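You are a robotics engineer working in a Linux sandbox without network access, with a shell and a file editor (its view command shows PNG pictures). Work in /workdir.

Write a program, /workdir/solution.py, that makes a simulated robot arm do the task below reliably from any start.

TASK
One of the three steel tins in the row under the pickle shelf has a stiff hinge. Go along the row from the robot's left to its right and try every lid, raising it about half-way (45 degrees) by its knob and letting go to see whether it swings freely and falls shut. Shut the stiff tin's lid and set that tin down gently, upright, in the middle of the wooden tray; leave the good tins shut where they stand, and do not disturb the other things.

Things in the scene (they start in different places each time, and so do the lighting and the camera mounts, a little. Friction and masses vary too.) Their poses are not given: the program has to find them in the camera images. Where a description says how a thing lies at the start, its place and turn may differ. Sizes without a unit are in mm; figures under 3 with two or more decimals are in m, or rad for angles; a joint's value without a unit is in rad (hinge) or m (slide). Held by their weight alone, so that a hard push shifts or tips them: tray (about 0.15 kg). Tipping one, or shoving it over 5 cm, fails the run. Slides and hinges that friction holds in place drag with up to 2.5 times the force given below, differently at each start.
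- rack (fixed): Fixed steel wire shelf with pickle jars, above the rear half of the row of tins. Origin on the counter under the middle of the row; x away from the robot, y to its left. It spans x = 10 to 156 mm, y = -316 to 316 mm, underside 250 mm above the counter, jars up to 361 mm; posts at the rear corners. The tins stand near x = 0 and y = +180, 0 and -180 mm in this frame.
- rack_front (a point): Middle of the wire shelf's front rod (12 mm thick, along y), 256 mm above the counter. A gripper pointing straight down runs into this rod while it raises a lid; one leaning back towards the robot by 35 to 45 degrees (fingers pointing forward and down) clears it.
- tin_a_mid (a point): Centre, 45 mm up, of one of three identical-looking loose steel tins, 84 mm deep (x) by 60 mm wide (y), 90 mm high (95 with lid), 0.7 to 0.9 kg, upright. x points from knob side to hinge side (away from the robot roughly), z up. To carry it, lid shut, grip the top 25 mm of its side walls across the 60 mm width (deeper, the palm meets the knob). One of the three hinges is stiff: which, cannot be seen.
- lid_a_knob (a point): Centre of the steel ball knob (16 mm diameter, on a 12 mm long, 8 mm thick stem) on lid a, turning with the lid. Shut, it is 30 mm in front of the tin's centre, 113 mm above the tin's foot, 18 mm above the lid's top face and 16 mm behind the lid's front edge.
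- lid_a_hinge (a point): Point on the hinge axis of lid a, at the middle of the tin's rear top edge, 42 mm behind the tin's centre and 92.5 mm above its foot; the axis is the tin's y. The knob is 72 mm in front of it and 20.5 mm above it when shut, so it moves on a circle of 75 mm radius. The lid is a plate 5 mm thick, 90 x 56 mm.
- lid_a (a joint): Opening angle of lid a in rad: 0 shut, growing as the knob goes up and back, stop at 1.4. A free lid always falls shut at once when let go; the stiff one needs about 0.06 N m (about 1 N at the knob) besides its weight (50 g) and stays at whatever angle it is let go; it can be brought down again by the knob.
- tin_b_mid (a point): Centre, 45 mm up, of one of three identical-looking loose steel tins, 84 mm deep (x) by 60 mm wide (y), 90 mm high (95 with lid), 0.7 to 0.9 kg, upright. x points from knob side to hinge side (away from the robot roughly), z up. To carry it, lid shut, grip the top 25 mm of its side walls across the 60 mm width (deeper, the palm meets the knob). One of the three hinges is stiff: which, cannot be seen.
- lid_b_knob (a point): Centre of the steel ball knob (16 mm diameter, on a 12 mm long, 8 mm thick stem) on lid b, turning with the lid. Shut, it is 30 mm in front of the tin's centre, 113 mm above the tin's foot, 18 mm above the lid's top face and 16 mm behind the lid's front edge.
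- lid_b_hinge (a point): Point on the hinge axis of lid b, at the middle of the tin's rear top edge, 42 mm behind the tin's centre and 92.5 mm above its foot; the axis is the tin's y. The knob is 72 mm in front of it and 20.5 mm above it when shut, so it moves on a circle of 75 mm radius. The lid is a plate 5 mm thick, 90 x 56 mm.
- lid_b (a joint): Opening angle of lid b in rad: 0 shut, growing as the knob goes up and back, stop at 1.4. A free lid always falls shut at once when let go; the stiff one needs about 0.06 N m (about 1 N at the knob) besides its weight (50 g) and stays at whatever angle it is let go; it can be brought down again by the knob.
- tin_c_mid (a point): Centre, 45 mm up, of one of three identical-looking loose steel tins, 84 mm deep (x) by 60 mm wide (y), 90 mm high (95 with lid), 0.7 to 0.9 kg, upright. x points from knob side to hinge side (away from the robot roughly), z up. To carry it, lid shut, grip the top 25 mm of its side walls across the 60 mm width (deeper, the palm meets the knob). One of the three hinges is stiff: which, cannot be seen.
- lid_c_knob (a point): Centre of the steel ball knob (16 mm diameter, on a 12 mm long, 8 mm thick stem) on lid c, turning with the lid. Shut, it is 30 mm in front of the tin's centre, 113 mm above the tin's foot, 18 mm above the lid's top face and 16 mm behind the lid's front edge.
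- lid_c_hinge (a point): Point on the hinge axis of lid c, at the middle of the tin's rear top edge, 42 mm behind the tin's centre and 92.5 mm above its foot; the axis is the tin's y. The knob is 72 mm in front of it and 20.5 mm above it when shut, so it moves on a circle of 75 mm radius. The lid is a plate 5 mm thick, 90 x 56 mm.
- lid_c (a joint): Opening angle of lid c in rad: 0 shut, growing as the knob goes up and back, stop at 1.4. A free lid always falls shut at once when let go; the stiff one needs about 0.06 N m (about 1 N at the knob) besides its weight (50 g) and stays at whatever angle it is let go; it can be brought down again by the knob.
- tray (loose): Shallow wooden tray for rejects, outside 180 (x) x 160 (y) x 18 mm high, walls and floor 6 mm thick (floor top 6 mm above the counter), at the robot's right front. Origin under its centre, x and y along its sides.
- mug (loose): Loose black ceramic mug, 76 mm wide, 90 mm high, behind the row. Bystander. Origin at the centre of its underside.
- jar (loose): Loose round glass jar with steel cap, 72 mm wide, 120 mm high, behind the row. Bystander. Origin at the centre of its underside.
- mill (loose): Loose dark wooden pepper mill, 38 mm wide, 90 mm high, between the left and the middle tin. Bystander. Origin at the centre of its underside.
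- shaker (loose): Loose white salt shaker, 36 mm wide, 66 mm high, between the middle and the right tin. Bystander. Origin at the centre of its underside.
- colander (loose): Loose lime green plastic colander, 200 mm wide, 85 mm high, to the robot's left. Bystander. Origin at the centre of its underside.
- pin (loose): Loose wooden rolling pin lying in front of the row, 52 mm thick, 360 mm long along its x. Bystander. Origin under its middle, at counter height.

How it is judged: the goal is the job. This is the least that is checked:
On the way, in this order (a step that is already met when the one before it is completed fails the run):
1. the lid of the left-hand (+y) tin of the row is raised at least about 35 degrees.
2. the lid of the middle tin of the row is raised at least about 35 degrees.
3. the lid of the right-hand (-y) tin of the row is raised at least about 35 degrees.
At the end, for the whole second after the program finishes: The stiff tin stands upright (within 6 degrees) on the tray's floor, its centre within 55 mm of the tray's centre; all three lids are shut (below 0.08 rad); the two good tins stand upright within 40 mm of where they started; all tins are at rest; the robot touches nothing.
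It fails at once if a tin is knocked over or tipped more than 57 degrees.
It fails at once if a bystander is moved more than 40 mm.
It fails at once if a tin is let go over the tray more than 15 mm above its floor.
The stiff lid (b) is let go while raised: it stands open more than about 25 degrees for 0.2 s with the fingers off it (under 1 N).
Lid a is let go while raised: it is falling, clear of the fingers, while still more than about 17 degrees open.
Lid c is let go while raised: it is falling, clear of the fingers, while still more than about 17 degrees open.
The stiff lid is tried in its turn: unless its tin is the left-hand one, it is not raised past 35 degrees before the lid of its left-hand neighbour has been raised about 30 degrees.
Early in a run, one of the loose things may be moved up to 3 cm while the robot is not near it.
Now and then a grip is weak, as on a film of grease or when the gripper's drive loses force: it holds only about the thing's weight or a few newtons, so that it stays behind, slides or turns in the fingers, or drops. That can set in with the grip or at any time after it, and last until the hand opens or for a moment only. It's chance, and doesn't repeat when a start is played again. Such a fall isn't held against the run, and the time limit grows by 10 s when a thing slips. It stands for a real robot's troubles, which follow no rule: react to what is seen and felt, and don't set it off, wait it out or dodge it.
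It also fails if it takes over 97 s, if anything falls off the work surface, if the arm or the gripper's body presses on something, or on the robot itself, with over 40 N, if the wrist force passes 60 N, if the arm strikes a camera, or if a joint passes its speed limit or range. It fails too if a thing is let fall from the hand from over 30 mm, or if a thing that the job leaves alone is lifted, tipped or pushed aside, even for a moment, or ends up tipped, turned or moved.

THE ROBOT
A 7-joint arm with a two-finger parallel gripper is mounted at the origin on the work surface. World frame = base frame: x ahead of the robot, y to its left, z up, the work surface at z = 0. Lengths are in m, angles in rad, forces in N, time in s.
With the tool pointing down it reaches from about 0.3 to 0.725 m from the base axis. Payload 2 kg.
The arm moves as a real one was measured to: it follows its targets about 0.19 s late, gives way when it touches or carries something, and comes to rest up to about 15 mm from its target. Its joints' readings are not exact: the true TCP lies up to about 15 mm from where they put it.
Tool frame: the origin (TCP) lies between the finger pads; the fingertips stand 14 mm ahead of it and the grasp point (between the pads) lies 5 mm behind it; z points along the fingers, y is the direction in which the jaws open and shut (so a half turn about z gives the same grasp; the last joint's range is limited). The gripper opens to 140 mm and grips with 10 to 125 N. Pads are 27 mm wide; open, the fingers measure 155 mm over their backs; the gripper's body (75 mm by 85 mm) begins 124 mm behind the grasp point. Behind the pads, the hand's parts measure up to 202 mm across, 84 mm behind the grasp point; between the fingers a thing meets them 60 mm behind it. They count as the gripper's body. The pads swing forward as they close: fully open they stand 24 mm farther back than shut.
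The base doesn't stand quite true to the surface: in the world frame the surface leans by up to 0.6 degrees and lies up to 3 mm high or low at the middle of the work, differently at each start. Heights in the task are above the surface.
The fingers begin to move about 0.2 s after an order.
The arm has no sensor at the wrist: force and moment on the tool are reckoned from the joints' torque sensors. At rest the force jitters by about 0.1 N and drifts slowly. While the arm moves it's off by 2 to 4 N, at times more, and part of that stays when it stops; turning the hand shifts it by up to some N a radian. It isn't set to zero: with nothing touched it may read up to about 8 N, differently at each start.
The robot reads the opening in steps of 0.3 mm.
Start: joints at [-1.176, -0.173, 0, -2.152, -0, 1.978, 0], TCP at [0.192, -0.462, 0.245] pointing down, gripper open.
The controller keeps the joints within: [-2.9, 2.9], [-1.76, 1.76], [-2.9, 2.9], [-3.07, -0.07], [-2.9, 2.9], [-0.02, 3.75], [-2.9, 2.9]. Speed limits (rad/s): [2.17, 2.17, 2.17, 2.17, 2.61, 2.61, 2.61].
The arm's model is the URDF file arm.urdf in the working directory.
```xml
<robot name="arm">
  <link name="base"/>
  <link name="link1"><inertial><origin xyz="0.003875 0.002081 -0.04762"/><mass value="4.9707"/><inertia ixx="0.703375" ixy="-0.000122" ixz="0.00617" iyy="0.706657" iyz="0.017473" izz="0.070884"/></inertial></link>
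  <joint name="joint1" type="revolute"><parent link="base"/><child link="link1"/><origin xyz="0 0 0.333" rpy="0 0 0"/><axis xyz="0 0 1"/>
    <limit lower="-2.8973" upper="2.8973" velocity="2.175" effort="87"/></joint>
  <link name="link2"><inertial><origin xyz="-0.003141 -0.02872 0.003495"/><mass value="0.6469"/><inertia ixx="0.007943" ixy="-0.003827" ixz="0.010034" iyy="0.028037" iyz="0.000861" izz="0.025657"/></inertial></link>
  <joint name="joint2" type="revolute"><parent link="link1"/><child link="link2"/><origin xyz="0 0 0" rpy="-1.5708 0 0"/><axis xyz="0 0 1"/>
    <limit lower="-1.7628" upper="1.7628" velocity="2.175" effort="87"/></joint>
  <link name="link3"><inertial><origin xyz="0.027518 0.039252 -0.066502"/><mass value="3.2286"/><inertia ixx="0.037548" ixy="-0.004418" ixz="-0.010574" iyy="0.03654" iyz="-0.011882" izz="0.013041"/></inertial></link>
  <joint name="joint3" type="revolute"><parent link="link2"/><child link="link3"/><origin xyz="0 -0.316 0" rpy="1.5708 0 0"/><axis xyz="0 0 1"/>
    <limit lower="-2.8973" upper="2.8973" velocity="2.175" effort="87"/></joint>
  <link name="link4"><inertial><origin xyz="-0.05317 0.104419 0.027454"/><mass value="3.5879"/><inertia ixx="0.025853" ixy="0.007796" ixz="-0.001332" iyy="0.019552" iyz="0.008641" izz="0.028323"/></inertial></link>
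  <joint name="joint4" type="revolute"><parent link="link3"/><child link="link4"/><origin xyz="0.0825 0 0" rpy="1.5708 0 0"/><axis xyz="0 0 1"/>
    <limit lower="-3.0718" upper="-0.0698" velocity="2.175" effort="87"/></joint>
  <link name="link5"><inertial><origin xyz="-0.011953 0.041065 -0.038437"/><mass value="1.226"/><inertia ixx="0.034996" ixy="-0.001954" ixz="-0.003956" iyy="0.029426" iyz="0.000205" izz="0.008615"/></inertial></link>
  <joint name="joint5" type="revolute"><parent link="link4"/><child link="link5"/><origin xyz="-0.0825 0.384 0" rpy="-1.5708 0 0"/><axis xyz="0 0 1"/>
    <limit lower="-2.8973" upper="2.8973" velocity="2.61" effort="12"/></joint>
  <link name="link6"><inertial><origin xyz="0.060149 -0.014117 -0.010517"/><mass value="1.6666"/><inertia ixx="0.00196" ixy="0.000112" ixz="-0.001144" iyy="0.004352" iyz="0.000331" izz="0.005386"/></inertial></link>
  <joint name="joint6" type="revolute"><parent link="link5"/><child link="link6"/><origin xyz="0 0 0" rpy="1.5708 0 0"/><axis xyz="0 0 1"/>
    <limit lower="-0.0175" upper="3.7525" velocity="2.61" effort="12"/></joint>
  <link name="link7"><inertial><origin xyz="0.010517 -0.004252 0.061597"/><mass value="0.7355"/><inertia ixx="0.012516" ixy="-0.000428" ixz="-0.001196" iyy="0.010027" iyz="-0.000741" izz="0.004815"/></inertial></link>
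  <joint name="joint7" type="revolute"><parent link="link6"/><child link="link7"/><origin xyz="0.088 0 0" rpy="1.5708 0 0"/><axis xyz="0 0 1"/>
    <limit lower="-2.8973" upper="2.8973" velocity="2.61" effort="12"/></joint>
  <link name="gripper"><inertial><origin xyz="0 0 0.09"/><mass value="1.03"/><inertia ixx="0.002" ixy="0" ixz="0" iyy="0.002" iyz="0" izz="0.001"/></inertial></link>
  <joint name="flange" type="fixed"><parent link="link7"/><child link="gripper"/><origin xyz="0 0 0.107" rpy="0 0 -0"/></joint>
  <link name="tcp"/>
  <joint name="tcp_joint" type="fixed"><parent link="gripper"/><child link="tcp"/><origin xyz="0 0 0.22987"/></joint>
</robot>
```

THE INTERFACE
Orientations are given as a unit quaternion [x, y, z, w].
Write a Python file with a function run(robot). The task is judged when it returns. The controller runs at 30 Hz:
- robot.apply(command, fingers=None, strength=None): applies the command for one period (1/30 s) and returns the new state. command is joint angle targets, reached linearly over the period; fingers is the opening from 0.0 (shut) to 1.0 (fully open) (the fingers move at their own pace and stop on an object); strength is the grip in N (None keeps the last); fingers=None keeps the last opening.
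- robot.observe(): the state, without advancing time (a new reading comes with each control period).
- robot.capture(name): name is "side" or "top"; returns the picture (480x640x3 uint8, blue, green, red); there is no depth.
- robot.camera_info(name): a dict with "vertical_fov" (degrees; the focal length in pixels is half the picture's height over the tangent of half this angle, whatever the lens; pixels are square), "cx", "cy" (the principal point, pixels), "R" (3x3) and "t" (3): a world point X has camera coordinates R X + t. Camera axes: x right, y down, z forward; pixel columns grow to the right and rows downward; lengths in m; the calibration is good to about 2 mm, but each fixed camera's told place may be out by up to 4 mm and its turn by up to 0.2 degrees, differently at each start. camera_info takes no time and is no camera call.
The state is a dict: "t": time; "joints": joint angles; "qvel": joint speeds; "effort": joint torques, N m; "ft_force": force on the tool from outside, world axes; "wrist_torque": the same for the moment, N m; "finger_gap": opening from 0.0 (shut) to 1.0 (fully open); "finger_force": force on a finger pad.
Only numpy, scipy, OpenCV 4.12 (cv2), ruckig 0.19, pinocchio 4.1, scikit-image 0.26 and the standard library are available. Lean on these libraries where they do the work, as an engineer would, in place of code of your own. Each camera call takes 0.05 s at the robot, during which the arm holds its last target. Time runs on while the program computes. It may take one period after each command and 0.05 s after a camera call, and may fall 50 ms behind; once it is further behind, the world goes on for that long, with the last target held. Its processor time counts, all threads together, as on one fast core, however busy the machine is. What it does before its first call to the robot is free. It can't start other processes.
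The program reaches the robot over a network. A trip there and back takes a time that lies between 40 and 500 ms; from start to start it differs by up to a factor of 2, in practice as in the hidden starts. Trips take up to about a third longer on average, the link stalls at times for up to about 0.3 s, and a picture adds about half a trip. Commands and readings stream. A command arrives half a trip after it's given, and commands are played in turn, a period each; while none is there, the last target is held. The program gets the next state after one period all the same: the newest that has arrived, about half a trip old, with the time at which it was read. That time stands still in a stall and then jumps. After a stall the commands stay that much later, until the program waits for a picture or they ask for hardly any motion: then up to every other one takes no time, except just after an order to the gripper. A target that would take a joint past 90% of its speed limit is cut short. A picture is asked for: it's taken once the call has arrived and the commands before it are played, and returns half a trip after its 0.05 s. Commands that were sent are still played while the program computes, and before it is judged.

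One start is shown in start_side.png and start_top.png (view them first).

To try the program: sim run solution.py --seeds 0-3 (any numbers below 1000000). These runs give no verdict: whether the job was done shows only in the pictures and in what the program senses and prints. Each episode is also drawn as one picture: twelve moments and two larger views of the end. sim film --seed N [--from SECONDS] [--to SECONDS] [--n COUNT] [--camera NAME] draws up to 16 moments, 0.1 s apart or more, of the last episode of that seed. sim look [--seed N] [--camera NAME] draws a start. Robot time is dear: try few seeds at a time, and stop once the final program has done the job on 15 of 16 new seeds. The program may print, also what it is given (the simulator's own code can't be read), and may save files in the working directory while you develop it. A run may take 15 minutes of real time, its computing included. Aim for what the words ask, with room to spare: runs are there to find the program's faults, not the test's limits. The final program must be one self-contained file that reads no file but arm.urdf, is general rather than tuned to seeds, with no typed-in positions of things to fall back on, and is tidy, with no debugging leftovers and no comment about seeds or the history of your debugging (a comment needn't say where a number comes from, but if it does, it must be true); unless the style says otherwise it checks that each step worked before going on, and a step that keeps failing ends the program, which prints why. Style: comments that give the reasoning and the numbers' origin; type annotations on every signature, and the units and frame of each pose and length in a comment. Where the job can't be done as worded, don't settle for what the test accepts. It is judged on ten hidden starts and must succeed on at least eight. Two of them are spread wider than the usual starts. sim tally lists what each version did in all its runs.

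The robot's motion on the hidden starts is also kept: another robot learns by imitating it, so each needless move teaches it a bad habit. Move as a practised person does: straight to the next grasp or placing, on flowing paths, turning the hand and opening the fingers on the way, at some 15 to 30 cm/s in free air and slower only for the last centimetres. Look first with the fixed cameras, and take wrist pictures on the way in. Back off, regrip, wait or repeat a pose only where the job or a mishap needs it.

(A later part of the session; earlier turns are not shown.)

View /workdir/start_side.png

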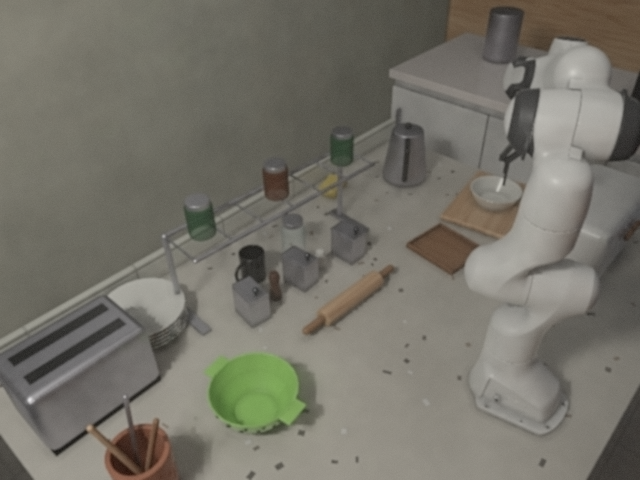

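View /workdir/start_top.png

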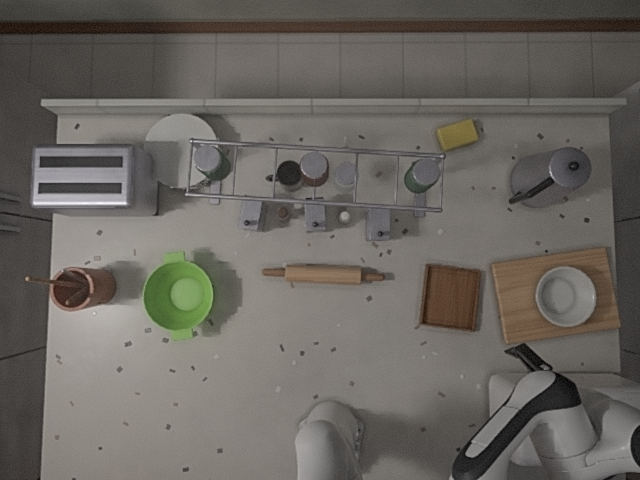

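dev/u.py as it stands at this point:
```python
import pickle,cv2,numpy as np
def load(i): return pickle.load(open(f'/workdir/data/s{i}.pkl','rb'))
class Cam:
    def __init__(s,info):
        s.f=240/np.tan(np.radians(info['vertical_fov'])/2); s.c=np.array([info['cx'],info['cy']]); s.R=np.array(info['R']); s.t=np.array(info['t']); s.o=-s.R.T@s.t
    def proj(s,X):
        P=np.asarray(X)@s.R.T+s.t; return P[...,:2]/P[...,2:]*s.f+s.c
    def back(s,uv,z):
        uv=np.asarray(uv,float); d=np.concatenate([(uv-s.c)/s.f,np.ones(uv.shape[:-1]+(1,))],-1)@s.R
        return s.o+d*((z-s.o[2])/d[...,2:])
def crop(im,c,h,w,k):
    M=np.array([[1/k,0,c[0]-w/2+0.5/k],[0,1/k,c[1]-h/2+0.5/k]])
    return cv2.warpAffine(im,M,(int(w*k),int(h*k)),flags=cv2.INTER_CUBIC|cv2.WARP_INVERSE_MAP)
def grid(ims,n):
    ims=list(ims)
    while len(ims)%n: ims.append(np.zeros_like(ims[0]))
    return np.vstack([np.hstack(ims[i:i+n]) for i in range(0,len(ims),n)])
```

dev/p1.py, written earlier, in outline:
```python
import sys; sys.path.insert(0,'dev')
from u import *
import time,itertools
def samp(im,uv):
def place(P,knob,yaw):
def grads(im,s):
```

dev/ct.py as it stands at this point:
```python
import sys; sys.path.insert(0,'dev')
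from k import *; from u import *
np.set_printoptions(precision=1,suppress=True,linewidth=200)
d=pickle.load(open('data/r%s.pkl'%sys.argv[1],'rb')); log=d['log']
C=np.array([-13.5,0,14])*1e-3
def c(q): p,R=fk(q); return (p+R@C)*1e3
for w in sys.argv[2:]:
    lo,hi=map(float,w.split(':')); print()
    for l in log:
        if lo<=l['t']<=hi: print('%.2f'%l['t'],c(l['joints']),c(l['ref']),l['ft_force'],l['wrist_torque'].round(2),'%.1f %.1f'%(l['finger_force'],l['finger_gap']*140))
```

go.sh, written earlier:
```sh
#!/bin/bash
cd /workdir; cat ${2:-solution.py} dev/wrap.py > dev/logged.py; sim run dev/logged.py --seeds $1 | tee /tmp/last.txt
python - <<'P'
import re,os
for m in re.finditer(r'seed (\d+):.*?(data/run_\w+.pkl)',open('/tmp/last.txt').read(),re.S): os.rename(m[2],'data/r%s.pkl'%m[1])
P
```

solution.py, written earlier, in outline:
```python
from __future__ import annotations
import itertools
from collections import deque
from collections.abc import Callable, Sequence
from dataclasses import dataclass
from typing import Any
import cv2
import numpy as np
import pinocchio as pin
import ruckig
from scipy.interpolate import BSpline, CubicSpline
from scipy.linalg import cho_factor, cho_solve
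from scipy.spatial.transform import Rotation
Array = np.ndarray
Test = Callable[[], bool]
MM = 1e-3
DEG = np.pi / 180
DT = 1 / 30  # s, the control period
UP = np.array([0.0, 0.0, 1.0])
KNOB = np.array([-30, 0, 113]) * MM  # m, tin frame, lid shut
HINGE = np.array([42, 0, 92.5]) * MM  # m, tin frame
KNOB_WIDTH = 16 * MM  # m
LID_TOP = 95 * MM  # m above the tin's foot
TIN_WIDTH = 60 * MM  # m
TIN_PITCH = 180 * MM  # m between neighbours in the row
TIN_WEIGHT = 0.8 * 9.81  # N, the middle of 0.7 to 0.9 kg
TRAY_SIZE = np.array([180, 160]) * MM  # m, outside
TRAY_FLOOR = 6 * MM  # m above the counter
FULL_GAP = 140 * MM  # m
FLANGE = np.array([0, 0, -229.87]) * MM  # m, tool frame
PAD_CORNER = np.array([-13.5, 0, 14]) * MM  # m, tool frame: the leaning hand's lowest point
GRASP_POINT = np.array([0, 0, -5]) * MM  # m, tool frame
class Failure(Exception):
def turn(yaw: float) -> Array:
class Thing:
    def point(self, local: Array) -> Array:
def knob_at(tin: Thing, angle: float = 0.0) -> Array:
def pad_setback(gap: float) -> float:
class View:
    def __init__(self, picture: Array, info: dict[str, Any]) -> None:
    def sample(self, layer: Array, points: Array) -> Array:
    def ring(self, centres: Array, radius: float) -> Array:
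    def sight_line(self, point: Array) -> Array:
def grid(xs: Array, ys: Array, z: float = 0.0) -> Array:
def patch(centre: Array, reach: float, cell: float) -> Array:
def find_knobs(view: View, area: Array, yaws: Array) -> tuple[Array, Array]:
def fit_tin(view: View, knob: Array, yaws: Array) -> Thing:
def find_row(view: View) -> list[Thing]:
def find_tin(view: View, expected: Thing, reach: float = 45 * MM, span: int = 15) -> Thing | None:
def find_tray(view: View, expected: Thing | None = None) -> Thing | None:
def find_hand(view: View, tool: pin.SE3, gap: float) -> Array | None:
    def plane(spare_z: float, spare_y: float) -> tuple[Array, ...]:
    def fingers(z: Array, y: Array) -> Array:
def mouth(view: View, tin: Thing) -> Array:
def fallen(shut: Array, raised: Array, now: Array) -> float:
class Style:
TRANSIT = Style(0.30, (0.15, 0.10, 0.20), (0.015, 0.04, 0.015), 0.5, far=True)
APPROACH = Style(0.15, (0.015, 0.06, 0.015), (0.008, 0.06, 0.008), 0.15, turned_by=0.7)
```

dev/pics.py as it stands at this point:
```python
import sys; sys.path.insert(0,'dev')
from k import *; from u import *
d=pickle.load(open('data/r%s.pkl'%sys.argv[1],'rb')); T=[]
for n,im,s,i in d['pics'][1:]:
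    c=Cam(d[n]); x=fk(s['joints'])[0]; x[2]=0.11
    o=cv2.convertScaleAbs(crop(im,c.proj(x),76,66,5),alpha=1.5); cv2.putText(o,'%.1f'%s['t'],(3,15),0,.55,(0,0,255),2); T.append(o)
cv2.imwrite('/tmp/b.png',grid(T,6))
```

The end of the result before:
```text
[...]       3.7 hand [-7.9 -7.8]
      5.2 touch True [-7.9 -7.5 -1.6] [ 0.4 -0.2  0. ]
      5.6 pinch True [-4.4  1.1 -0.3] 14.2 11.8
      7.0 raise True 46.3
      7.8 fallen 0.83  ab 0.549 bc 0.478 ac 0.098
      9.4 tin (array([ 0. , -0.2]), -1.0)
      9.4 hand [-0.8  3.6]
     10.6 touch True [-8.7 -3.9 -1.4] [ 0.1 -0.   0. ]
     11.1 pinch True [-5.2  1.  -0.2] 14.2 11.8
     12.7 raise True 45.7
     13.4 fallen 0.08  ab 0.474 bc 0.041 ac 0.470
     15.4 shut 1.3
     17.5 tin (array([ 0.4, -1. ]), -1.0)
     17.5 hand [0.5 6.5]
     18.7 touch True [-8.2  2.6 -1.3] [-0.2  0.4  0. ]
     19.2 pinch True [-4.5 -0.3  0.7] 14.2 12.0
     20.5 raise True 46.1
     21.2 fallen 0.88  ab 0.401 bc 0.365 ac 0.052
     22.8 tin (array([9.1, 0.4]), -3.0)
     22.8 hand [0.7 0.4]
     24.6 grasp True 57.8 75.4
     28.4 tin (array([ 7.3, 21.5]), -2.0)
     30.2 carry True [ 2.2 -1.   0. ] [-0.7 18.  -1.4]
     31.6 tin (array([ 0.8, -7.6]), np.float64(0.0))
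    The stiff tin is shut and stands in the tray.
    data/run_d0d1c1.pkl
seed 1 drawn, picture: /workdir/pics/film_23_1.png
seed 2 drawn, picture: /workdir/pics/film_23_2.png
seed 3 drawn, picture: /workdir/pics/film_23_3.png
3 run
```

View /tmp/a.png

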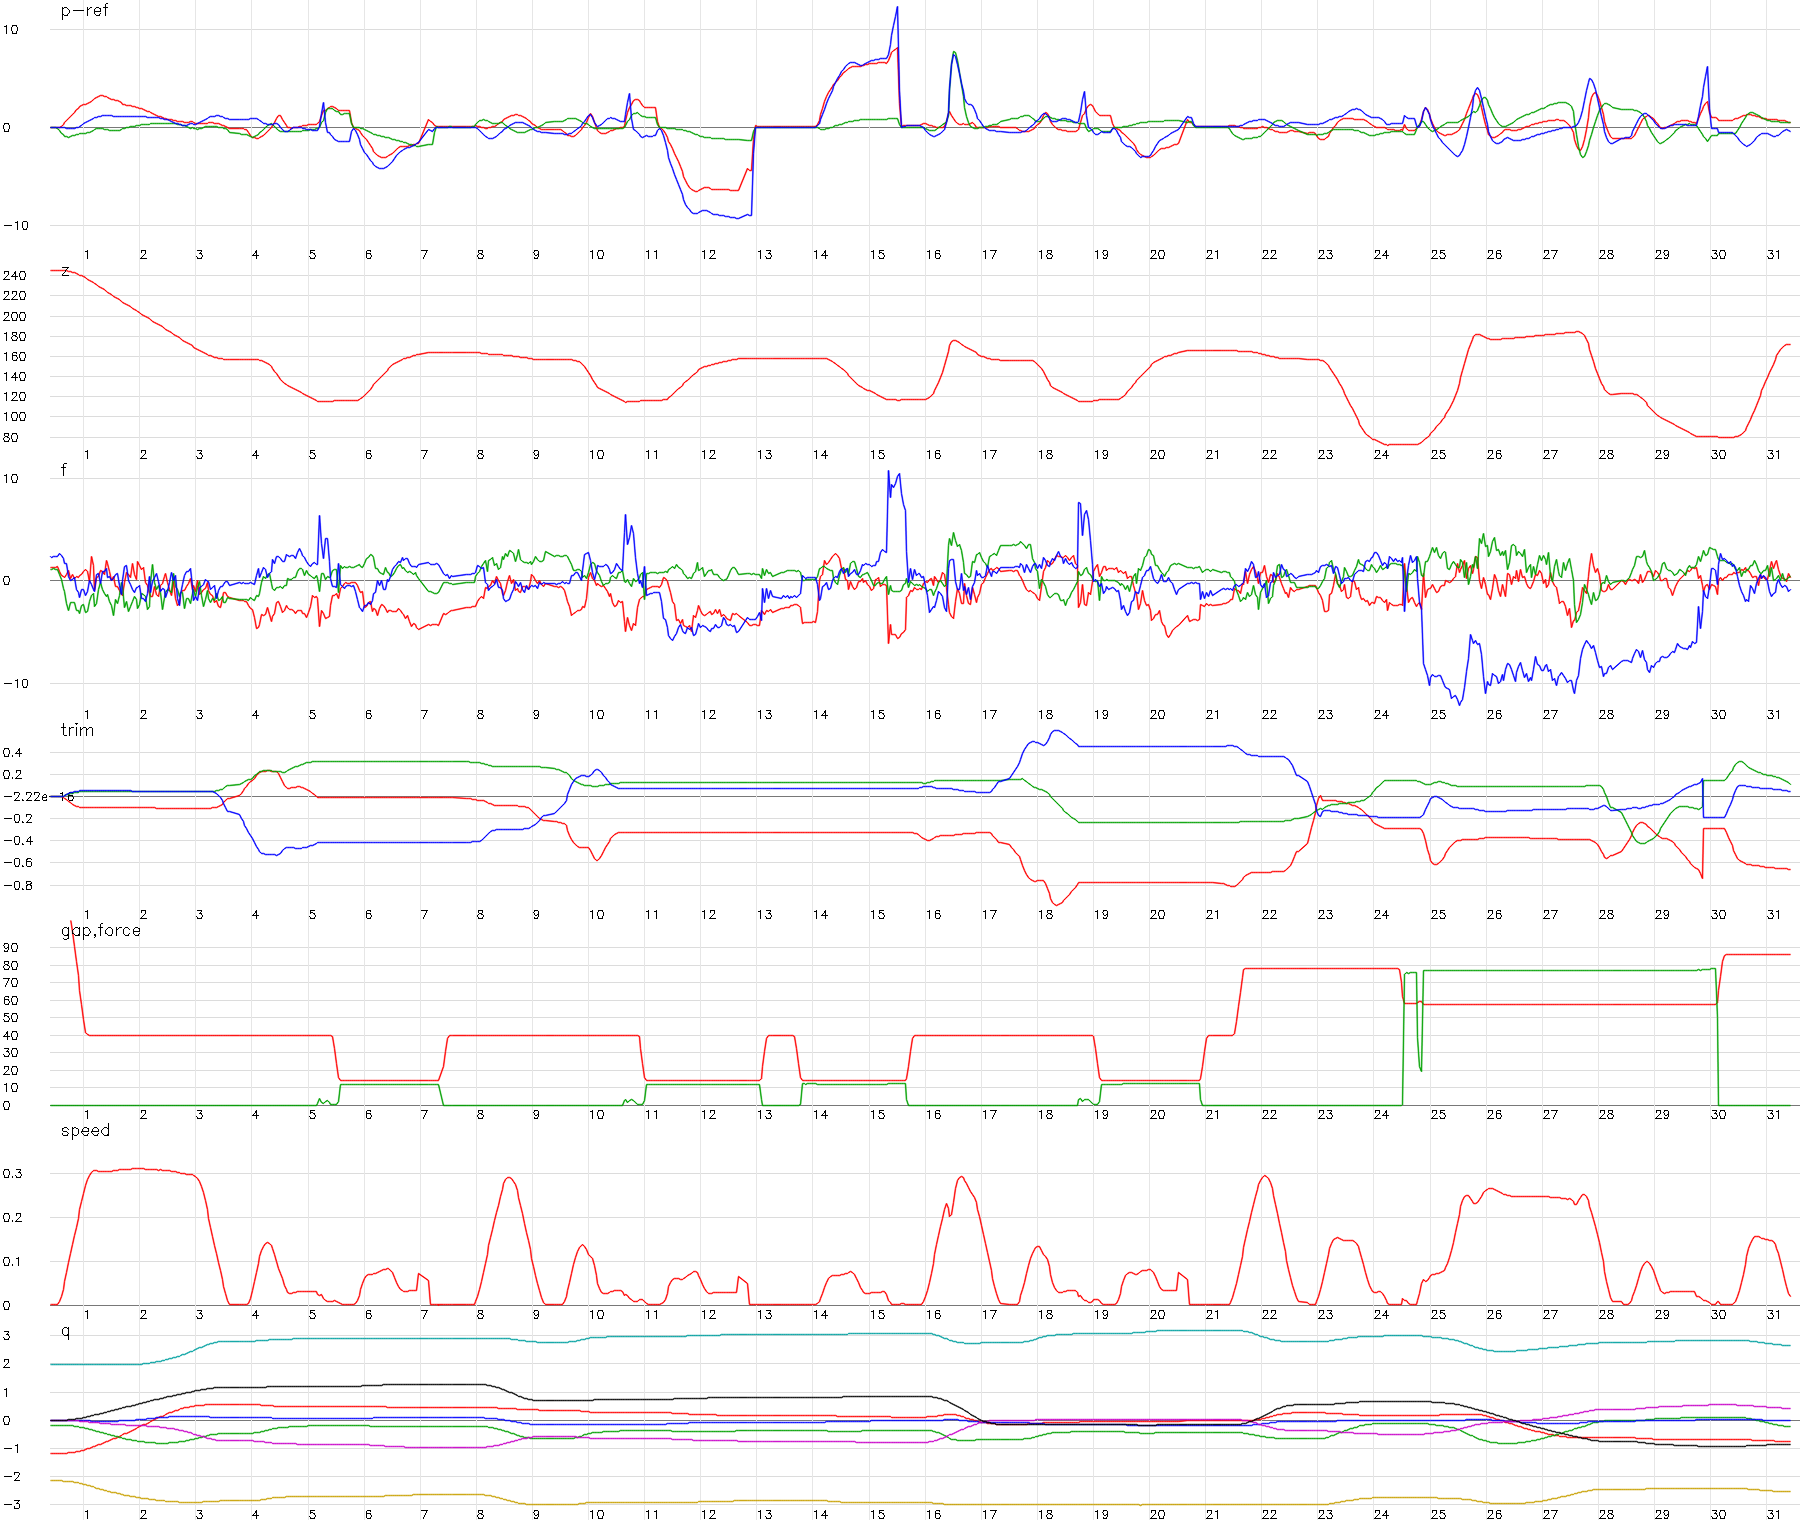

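```bash
cd /workdir; cat > dev/lid.py <<'E'
import sys; sys.path[:0]=['dev','.']
from u import *; import solution as S
T=[]
for sd in sys.argv[1:]:
  d=pickle.load(open('data/r%s.pkl'%sd,'rb')); c=Cam(d['side']); ct=Cam(d['top'])
  from p1 import grads,escore,SIDE
  import itertools
  row=S.find_row(S.View(d['pics'][0][1],d['top'])); Gs=grads(d['pics'][1][1],0.8); sh=np.array(list(itertools.product(np.arange(-5,5.1,.5),repeat=2)))
  s0=sh[sum(escore(Gs,c,SIDE,S.knob_at(t),np.array([t.yaw]),sh).sum(-1)[0] for t in row).argmax()]
  for _,i,foot,yaw,ang in d['ev']:
    if i>=len(d['pics']): continue
    t=S.Thing(foot,yaw); ce=np.round(c.proj(foot+[0,0,.09])); o=cv2.convertScaleAbs(crop(d['pics'][i][1],ce,76,56,7),alpha=1.6)
    def dots(P,col):
        for a,b in zip(P[:-1],P[1:]):
            for p in np.linspace(a,b,5): cv2.circle(o,tuple(np.round((c.proj(t.point(p))+s0-ce+[28,38])*7-.5).astype(int)),1,col,-1)
    dots(np.array([[42,30,90],[-42,30,90],[-42,-30,90],[-42,-30,0],[-42,30,0],[42,30,0],[42,30,90]])*1e-3,(0,255,0))
    for a,col in ((35,(0,0,255)),(45,(255,0,0))):
        dots(S.HINGE+S.Rotation.from_euler('y',a*S.DEG).apply(np.array([[-46,28,92.5],[-46,-28,92.5]])*1e-3-S.HINGE),col)
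    cv2.putText(o,'%s %.1f'%(sd,ang/S.DEG),(3,15),0,.55,(0,0,255),2); T.append(o)
cv2.imwrite('/tmp/b.png',grid(T,5))
E
python dev/lid.py 1 2 3; sim film --seed 2 --from 23 --to 29.5 --n 12 --camera side
```

View /tmp/b.png

```text
picture: /workdir/pics/part_0_2.png
```

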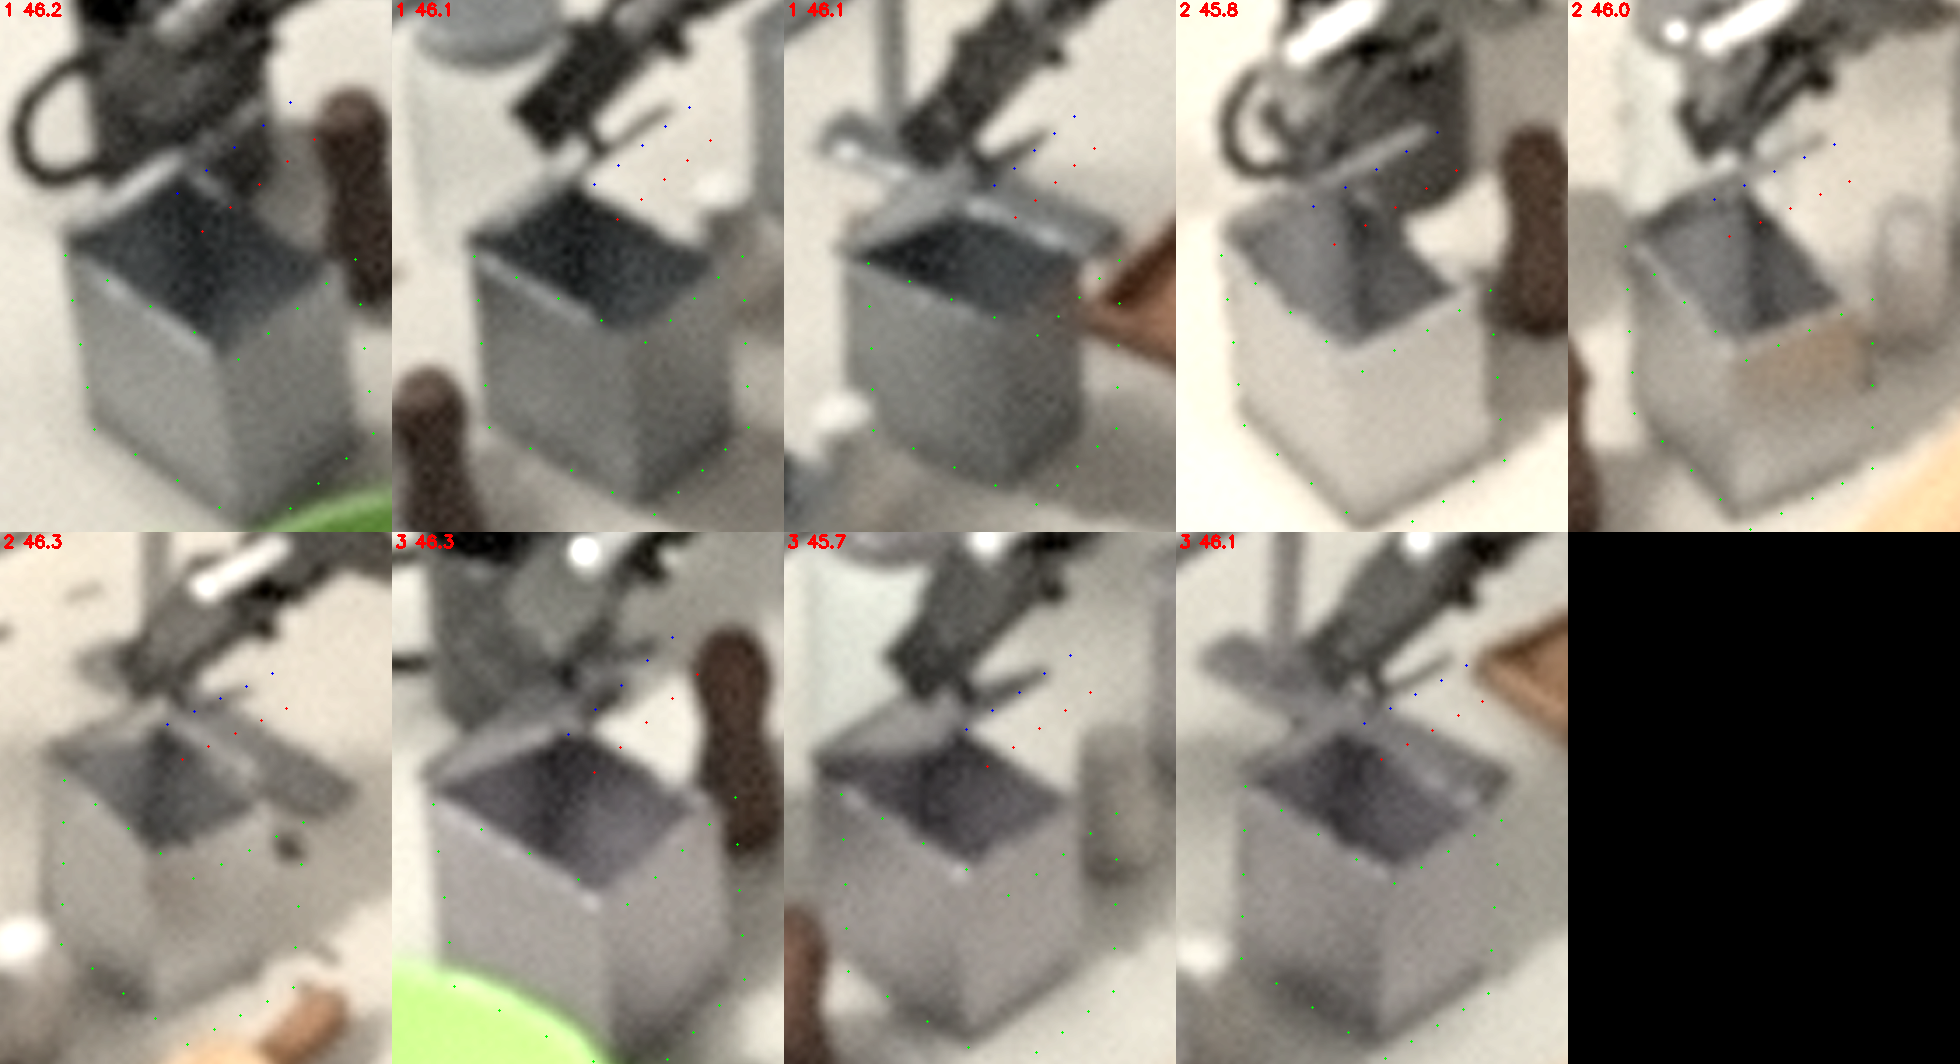

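```bash
cd /workdir; cat > dev/moved.py <<'E'
import sys; sys.path[:0]=['dev','.']
from u import *; import solution as S
np.set_printoptions(precision=1,suppress=True)
T=[]
for sd in sys.argv[1:]:
  d=pickle.load(open('data/r%s.pkl'%sd,'rb')); tops=[p for p in d['pics'] if p[0]=='top']; v=S.View(tops[-1][1],d['top']); out=[]
  for _,i,foot,yaw,ang in d['ev']:
    t=S.Thing(foot,yaw); n=S.find_tin(v,t); out.append('   gone' if n is None else '%s %+.0f'%(((n.foot-t.foot)@S.turn(yaw))[:2]*1e3,(n.yaw-yaw)/S.DEG))
  print(sd,' | '.join(out))
  c=Cam(d['top']); ce=np.round(c.proj(S.find_tray(S.View(tops[0][1],d['top'])).foot+[0,0,.06]))
  T+=[cv2.convertScaleAbs(crop(p[1],ce,90,90,4),alpha=1.5) for p in tops[-2:]]
cv2.imwrite('/tmp/b.png',grid(T,6))
E
python dev/moved.py 1 2 3; python dev/ct.py 2 27.7:28.6;  python dev/ct.py 3 24.35:24.95
```

View /tmp/b.png

View /workdir/pics/part_0_2.png

```text
1 [1.9 2.3] -4 | [2.6 1.2] -2 |    gone
2 [3.9 2.2] -4 | [3.5 1.6] -3 |    gone
3 [5.3 2.5] -4 |    gone | [3.7 0.2] +0

27.73 [ 384.2 -335.8   65. ] [ 384.3 -335.5   60.2] [-1.2  0.6 -8. ] [ 0.2  2.5 -0.1] 72.9 58.4
27.76 [ 384.2 -335.8   64. ] [ 384.3 -335.5   59.2] [-1.1  0.9 -8.1] [ 0.2  2.5 -0.1] 72.9 58.4
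27.79 [ 384.2 -335.8   63. ] [ 384.3 -335.5   58.2] [-0.9  0.8 -8.2] [ 0.2  2.5 -0.1] 72.9 58.4
27.82 [ 384.1 -335.8   62. ] [ 384.3 -335.5   57.2] [-1.3  0.4 -8.3] [ 0.2  2.5 -0.1] 72.9 58.4
27.86 [ 384.1 -335.9   61. ] [ 384.3 -335.5   56.2] [-1.3  0.3 -8.3] [ 0.2  2.5 -0.1] 72.9 58.4
27.89 [ 384.1 -335.9   60. ] [ 384.3 -335.5   55.2] [-1.5  0.1 -7.9] [ 0.2  2.5 -0.1] 72.9 58.4
27.93 [ 384.1 -335.9   59. ] [ 384.3 -335.5   54.2] [-2.   1.2 -3.7] [0.3 1.4 0. ] 73.3 58.4
27.96 [ 384.7 -336.2   58.7] [ 384.3 -335.5   53.2] [-2.7  1.4 -4.1] [ 0.2  2.3 -0.1] 73.1 58.4
27.99 [ 385.3 -336.8   58.8] [ 384.3 -335.5   52.2] [-1.7  1.2 -6. ] [ 0.1  2.2 -0.1] 72.9 58.4
28.02 [ 385.9 -337.3   58.9] [ 384.3 -335.5   51.2] [-1.1  1.9 -7.1] [ 0.2  2.1 -0.1] 72.9 58.4
28.06 [ 386.4 -337.8   58.9] [ 384.3 -335.5   50.2] [-1.5  2.2 -6.5] [ 0.3  2.  -0.1] 73.1 58.4
28.09 [ 386.8 -338.1   58.8] [ 384.3 -335.6   49.2] [-1.8  2.7 -5.4] [ 0.4  2.  -0.1] 73.1 58.4
28.12 [ 387.2 -338.5   58.7] [ 386.8 -338.1   58.8] [-1.7  2.7 -4.7] [ 0.3  2.  -0.1] 73.1 58.4
28.16 [ 387.7 -338.9   58.7] [ 386.8 -338.1   58.8] [-1.6  2.8 -4.4] [ 0.3  2.  -0.1] 73.1 58.4
28.19 [ 388.1 -339.3   58.7] [ 386.8 -338.1   58.8] [-2.   2.9 -3.6] [ 0.3  1.9 -0.1] 73.1 58.4
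28.23 [ 388.5 -339.6   58.7] [ 386.8 -338.1   58.8] [-2.4  3.  -3. ] [ 0.3  1.8 -0.1] 73.2 58.4
28.26 [ 388.8 -339.9   58.6] [ 386.8 -338.1   58.8] [-2.1  2.6 -2.2] [ 0.3  1.5 -0.1] 73.2 58.4
28.29 [ 388.9 -340.    58.6] [ 386.8 -338.1   58.8] [-1.9  2.6 -2. ] [ 0.3  1.6 -0.1] 73.2 58.4
28.32 [ 388.9 -340.    58.6] [ 386.8 -338.1   58.8] [-2.3  2.7 -1.9] [ 0.3  1.6 -0.1] 73.1 58.4
28.36 [ 388.9 -340.    58.6] [ 386.8 -338.1   58.8] [-2.3  2.6 -2. ] [ 0.3  1.6 -0.1] 73.1 58.4
28.36 [ 388.9 -340.    58.6] [ 386.8 -338.1   58.8] [-2.3  2.6 -2. ] [ 0.3  1.6 -0.1] 73.1 58.4
28.36 [ 388.9 -340.    58.6] [ 386.8 -338.1   58.8] [-2.3  2.6 -2. ] [ 0.3  1.6 -0.1] 73.1 58.4
28.46 [ 388.7 -339.9   58.4] [ 386.8 -338.1   58.8] [-1.4  1.8 -2.1] [ 0.2  1.1 -0.1] 0.0 78.5
28.49 [ 388.7 -339.9   58.4] [ 386.8 -338.1   58.8] [-1.2  1.8 -1.9] [ 0.2  1.1 -0.1] 0.0 85.1
28.52 [ 388.7 -339.9   58.4] [ 386.8 -338.1   58.8] [-1.6  1.4 -2.3] [ 0.2  1.1 -0.1] 0.0 85.8
28.56 [ 388.7 -339.9   58.4] [ 386.7 -338.1   58.9] [-0.7  1.5 -1.8] [ 0.2  1.  -0.1] 0.0 86.1
28.59 [ 388.7 -339.9   58.4] [ 386.5 -338.1   59.2] [-1.2  1.5 -2.3] [ 0.2  1.1 -0.1] 0.0 86.1

24.35 [486.1  93.4  54.3] [486.4  93.9  53.9] [-2.4  1.7  1.9] [0.1 0.8 0.1] 0.0 77.9
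24.38 [486.1  93.4  54.3] [486.4  93.9  53.9] [-2.4  1.7  2.2] [0.1 0.7 0.1] 0.0 77.9
24.42 [486.1  93.4  54.3] [486.4  93.9  53.9] [-2.5  1.6  1.9] [0.1 0.8 0.1] 0.0 77.9
24.45 [486.1  93.4  54.3] [486.4  93.9  53.9] [-2.3  1.6  2. ] [0.1 0.7 0.1] 0.0 77.2
24.48 [486.1  93.4  54.3] [486.4  93.9  53.9] [-2.3  1.5  1.8] [0.1 0.8 0.1] 0.0 70.0
24.52 [486.1  93.4  54.3] [486.4  93.9  53.9] [-2.4  1.6  2.2] [0.  0.8 0.1] 0.4 62.0
24.55 [486.7  93.3  55.1] [486.4  93.9  53.9] [ 1.7  0.8 -3. ] [-0.5 -0.   0.1] 74.8 57.8
24.58 [486.3  93.2  54.9] [486.4  93.9  53.9] [-0.4 -1.1  0. ] [-0.7 -0.  -0.3] 75.6 57.8
24.62 [486.1  93.1  54.8] [486.4  93.9  53.9] [-2.1  0.7  1.5] [-0.2  0.9 -0.1] 75.4 57.8
24.65 [486.1  93.1  54.8] [486.1  93.1  54.8] [-1.8  0.6  2.5] [-0.3  0.8 -0.1] 75.4 57.8
24.68 [486.1  93.1  54.8] [486.1  93.1  55. ] [-1.6  0.8  1.8] [-0.1  0.8 -0. ] 75.5 57.8
24.72 [486.   93.1  54.8] [486.   93.1  55.3] [-2.1  1.1  2. ] [0.1 0.8 0. ] 75.6 57.8
24.75 [486.   93.2  54.8] [485.9  93.2  56. ] [-2.5  0.9  2.4] [0.1 0.8 0.1] 75.6 57.8
24.78 [486.1  93.2  54.9] [485.7  93.2  57.1] [-2.3  2.3  0.2] [0.6 0.9 0.2] 38.5 58.7
24.82 [486.3  93.5  55.3] [485.5  93.2  58.7] [-2.2  1.7 -2.1] [0.4 1.2 0.1] 22.0 59.4
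24.85 [486.8  93.8  56.4] [485.2  93.2  60.8] [-2.8  0.5 -2.7] [-0.2  1.3 -0.1] 19.0 59.4
24.88 [487.6  93.8  58.3] [484.8  93.3  63.1] [ 0.7  0.5 -8. ] [-0.2  0.8 -0.1] 77.0 57.4
24.92 [487.7  93.6  60.2] [484.4  93.3  65.6] [-1.7  1.9 -8.7] [0.2 1.8 0.1] 77.1 57.4
24.95 [487.2  93.3  61.9] [483.9  93.3  68.3] [-0.8  1.8 -9.3] [0.2 1.8 0.1] 77.0 57.4
```

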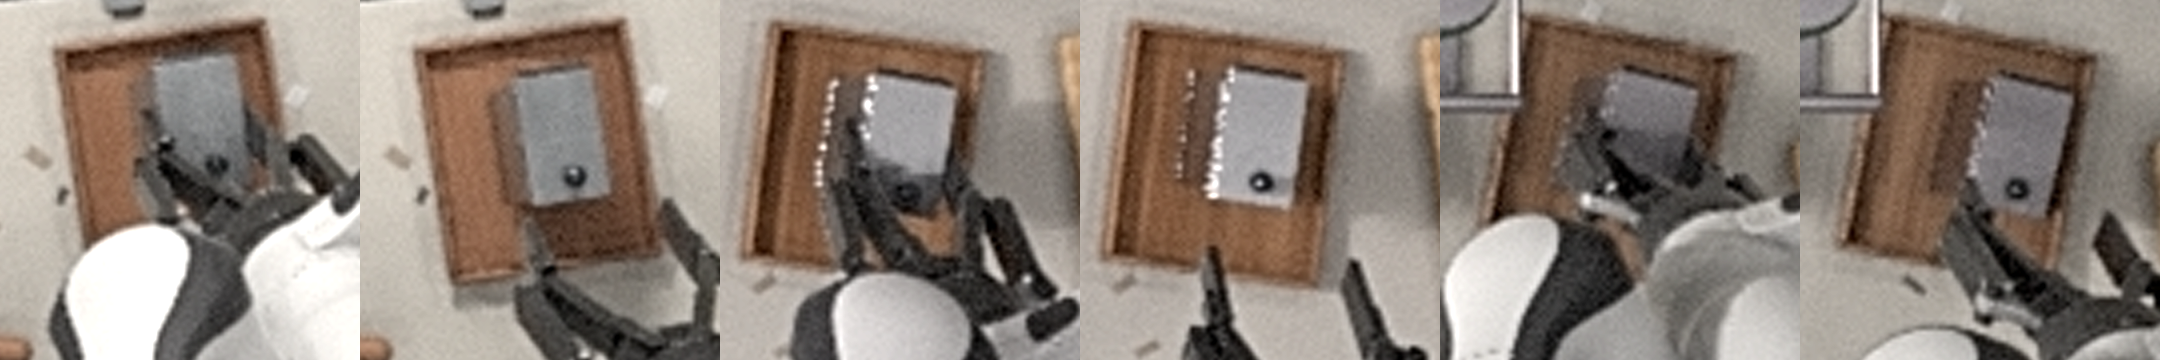

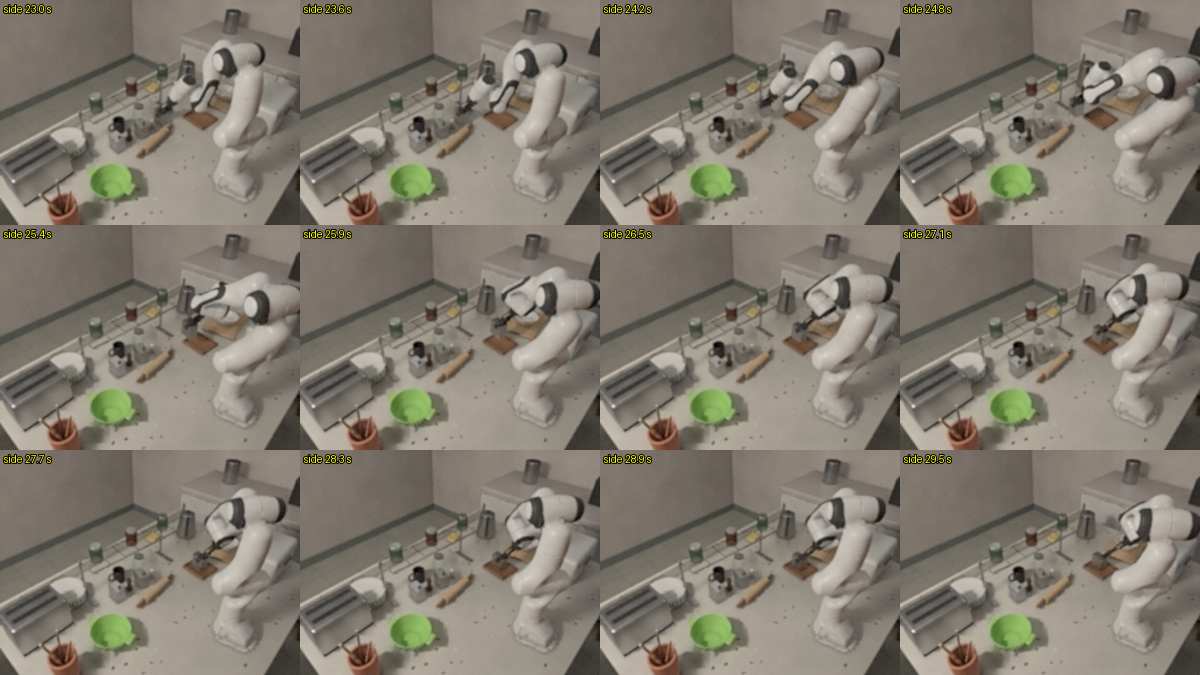

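```bash
cd /workdir; cat > dev/extra.py <<'E'

def _extra():
    for name in ('touch_lid','pinch_knob'):
        def mk(old,name):
            def new(j,*a):
                if name=='touch_lid': j.arm.look('side')
                r=old(j,*a); j.arm.hold(2*DT); j.arm.look('side'); 
                if name=='pinch_knob': j.arm.look('top')
                return r
            return new
        setattr(Job,name,mk(getattr(Job,name),name))
    Job.reject=lambda j,*a: (j.withdraw(j.row[2]))
_extra()
E
cat solution.py dev/extra.py > /tmp/x.py; dev/go.sh 2 /tmp/x.py | grep -v tin
cat > dev/phase.py <<'E'
import sys; sys.path[:0]=['dev','.']
from u import *; import solution as S
np.set_printoptions(precision=1,suppress=True)
d=pickle.load(open('data/r%s.pkl'%sys.argv[1],'rb')); P=d['pics']; v0=S.View(P[1][1],d['side']); T=[]
for _,i,foot,yaw,ang in d['ev']:
    t=S.Thing(foot,yaw)
    def prof(v,kind):
        o=np.arange(-16,16.1,.25)*1e-3
        if kind[0]=='L': pts=S.grid(np.linspace(*kind[1],8)*1e-3,.03+o)
        else: pts=S.grid(-.042+o,np.linspace(-.022,.022,12)).transpose(1,0,2)
        return np.gradient(cv2.GaussianBlur(v.sample(v.light,t.point(pts)).mean(0)[None],(0,0),5)[0])
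    for j in (i-4,i-3,i-2,i,i+1):
        v=S.View(P[j][1],d['side']); r=[]
        for kind in (('L',(-38,-14)),('L',(10,36)),('F',)):
            a,b=prof(v0,kind),prof(v,kind); r.append((cv2.matchTemplate(b[None],a[None,36:-36].copy(),cv2.TM_CCOEFF_NORMED).argmax()-36)*.25)
        print('%.1f'%P[j][2]['t'],['hover','touch','pinch','','raised','released'][j-i+4],'y front %.1f y rear %.1f x %.1f'%tuple(r))
    ct=Cam(d['top']); T+=[cv2.convertScaleAbs(crop(P[j][1],np.round(ct.proj(S.knob_at(t))),50,50,10),alpha=2.2) for j in (i-5,i-1)]
cv2.imwrite('/tmp/b.png',grid(T[::2]+T[1::2],3))
E
python dev/phase.py 2
```

View /tmp/b.png

```text
seed 2: ran (26.73 s, 0.1 s of it while the program computed)
  peaks (forces smoothed over 0.04 s; joint_speed as a share of its limit): {'wrist_N': 7.9, 'joint_speed': 0.4}
  printed:
      0.3 row [[587.0, 237.0, -4], [568.0, 57.0, -11], [555.0, -123.0, -10]] tray [ 372. -338.] -6
      3.9 hand [-3.8 -2.1]
      5.6 touch True [-3.4 -1.3 -5. ] [ 2.6  1.7 -0.2]
      6.4 pinch True [-3.4  0.6  0.5] 14.2 11.9
      7.7 raise True 45.8
      8.6 fallen 0.89  ab 0.634 bc 0.607 ac 0.078
     10.1 hand [1.  0.8]
     11.8 touch True [-2.5 -0.6 -3.1] [3.3 1.2 0.2]
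     12.7 pinch True [-3.5  0.6  1.3] 14.2 12.0
     14.0 raise True 46.0
     14.8 fallen 0.85  ab 0.418 bc 0.387 ac 0.066
     16.4 hand [2.2 2.4]
     18.1 touch True [-0.4  2.  -1.7] [ 3.1 -0.2  0.2]
     18.9 pinch True [-3.   0.6  2. ] 14.2 12.0
     20.6 raise True 45.7
     21.6 fallen 0.11  ab 0.314 bc 0.038 ac 0.296
     23.7 shut 1.0
    data/run_e51fba.pkl
seed 2 drawn, picture: /workdir/pics/film_24_2.png
1 run
4.0 hover y front 0.0 y rear 0.2 x 0.0
5.6 touch y front 2.0 y rear 0.5 x 0.8
6.3 pinch y front 2.5 y rear 0.5 x 1.0
7.9 raised y front 3.5 y rear 0.5 x 3.2
8.6 released y front 4.2 y rear 1.2 x 3.5
10.3 hover y front 0.0 y rear 0.2 x -0.2
11.8 touch y front 1.2 y rear 0.8 x 0.8
12.5 pinch y front 2.0 y rear 0.8 x 1.5
14.2 raised y front 3.2 y rear 0.8 x 2.2
14.8 released y front 3.5 y rear 0.5 x 2.2
16.5 hover y front -1.5 y rear 2.8 x 0.2
18.1 touch y front -0.2 y rear -1.5 x 1.5
18.8 pinch y front 0.8 y rear -2.0 x 1.8
21.0 raised y front 1.8 y rear 3.8 x 1.2
21.6 released y front 4.0 y rear 3.8 x 1.2
```

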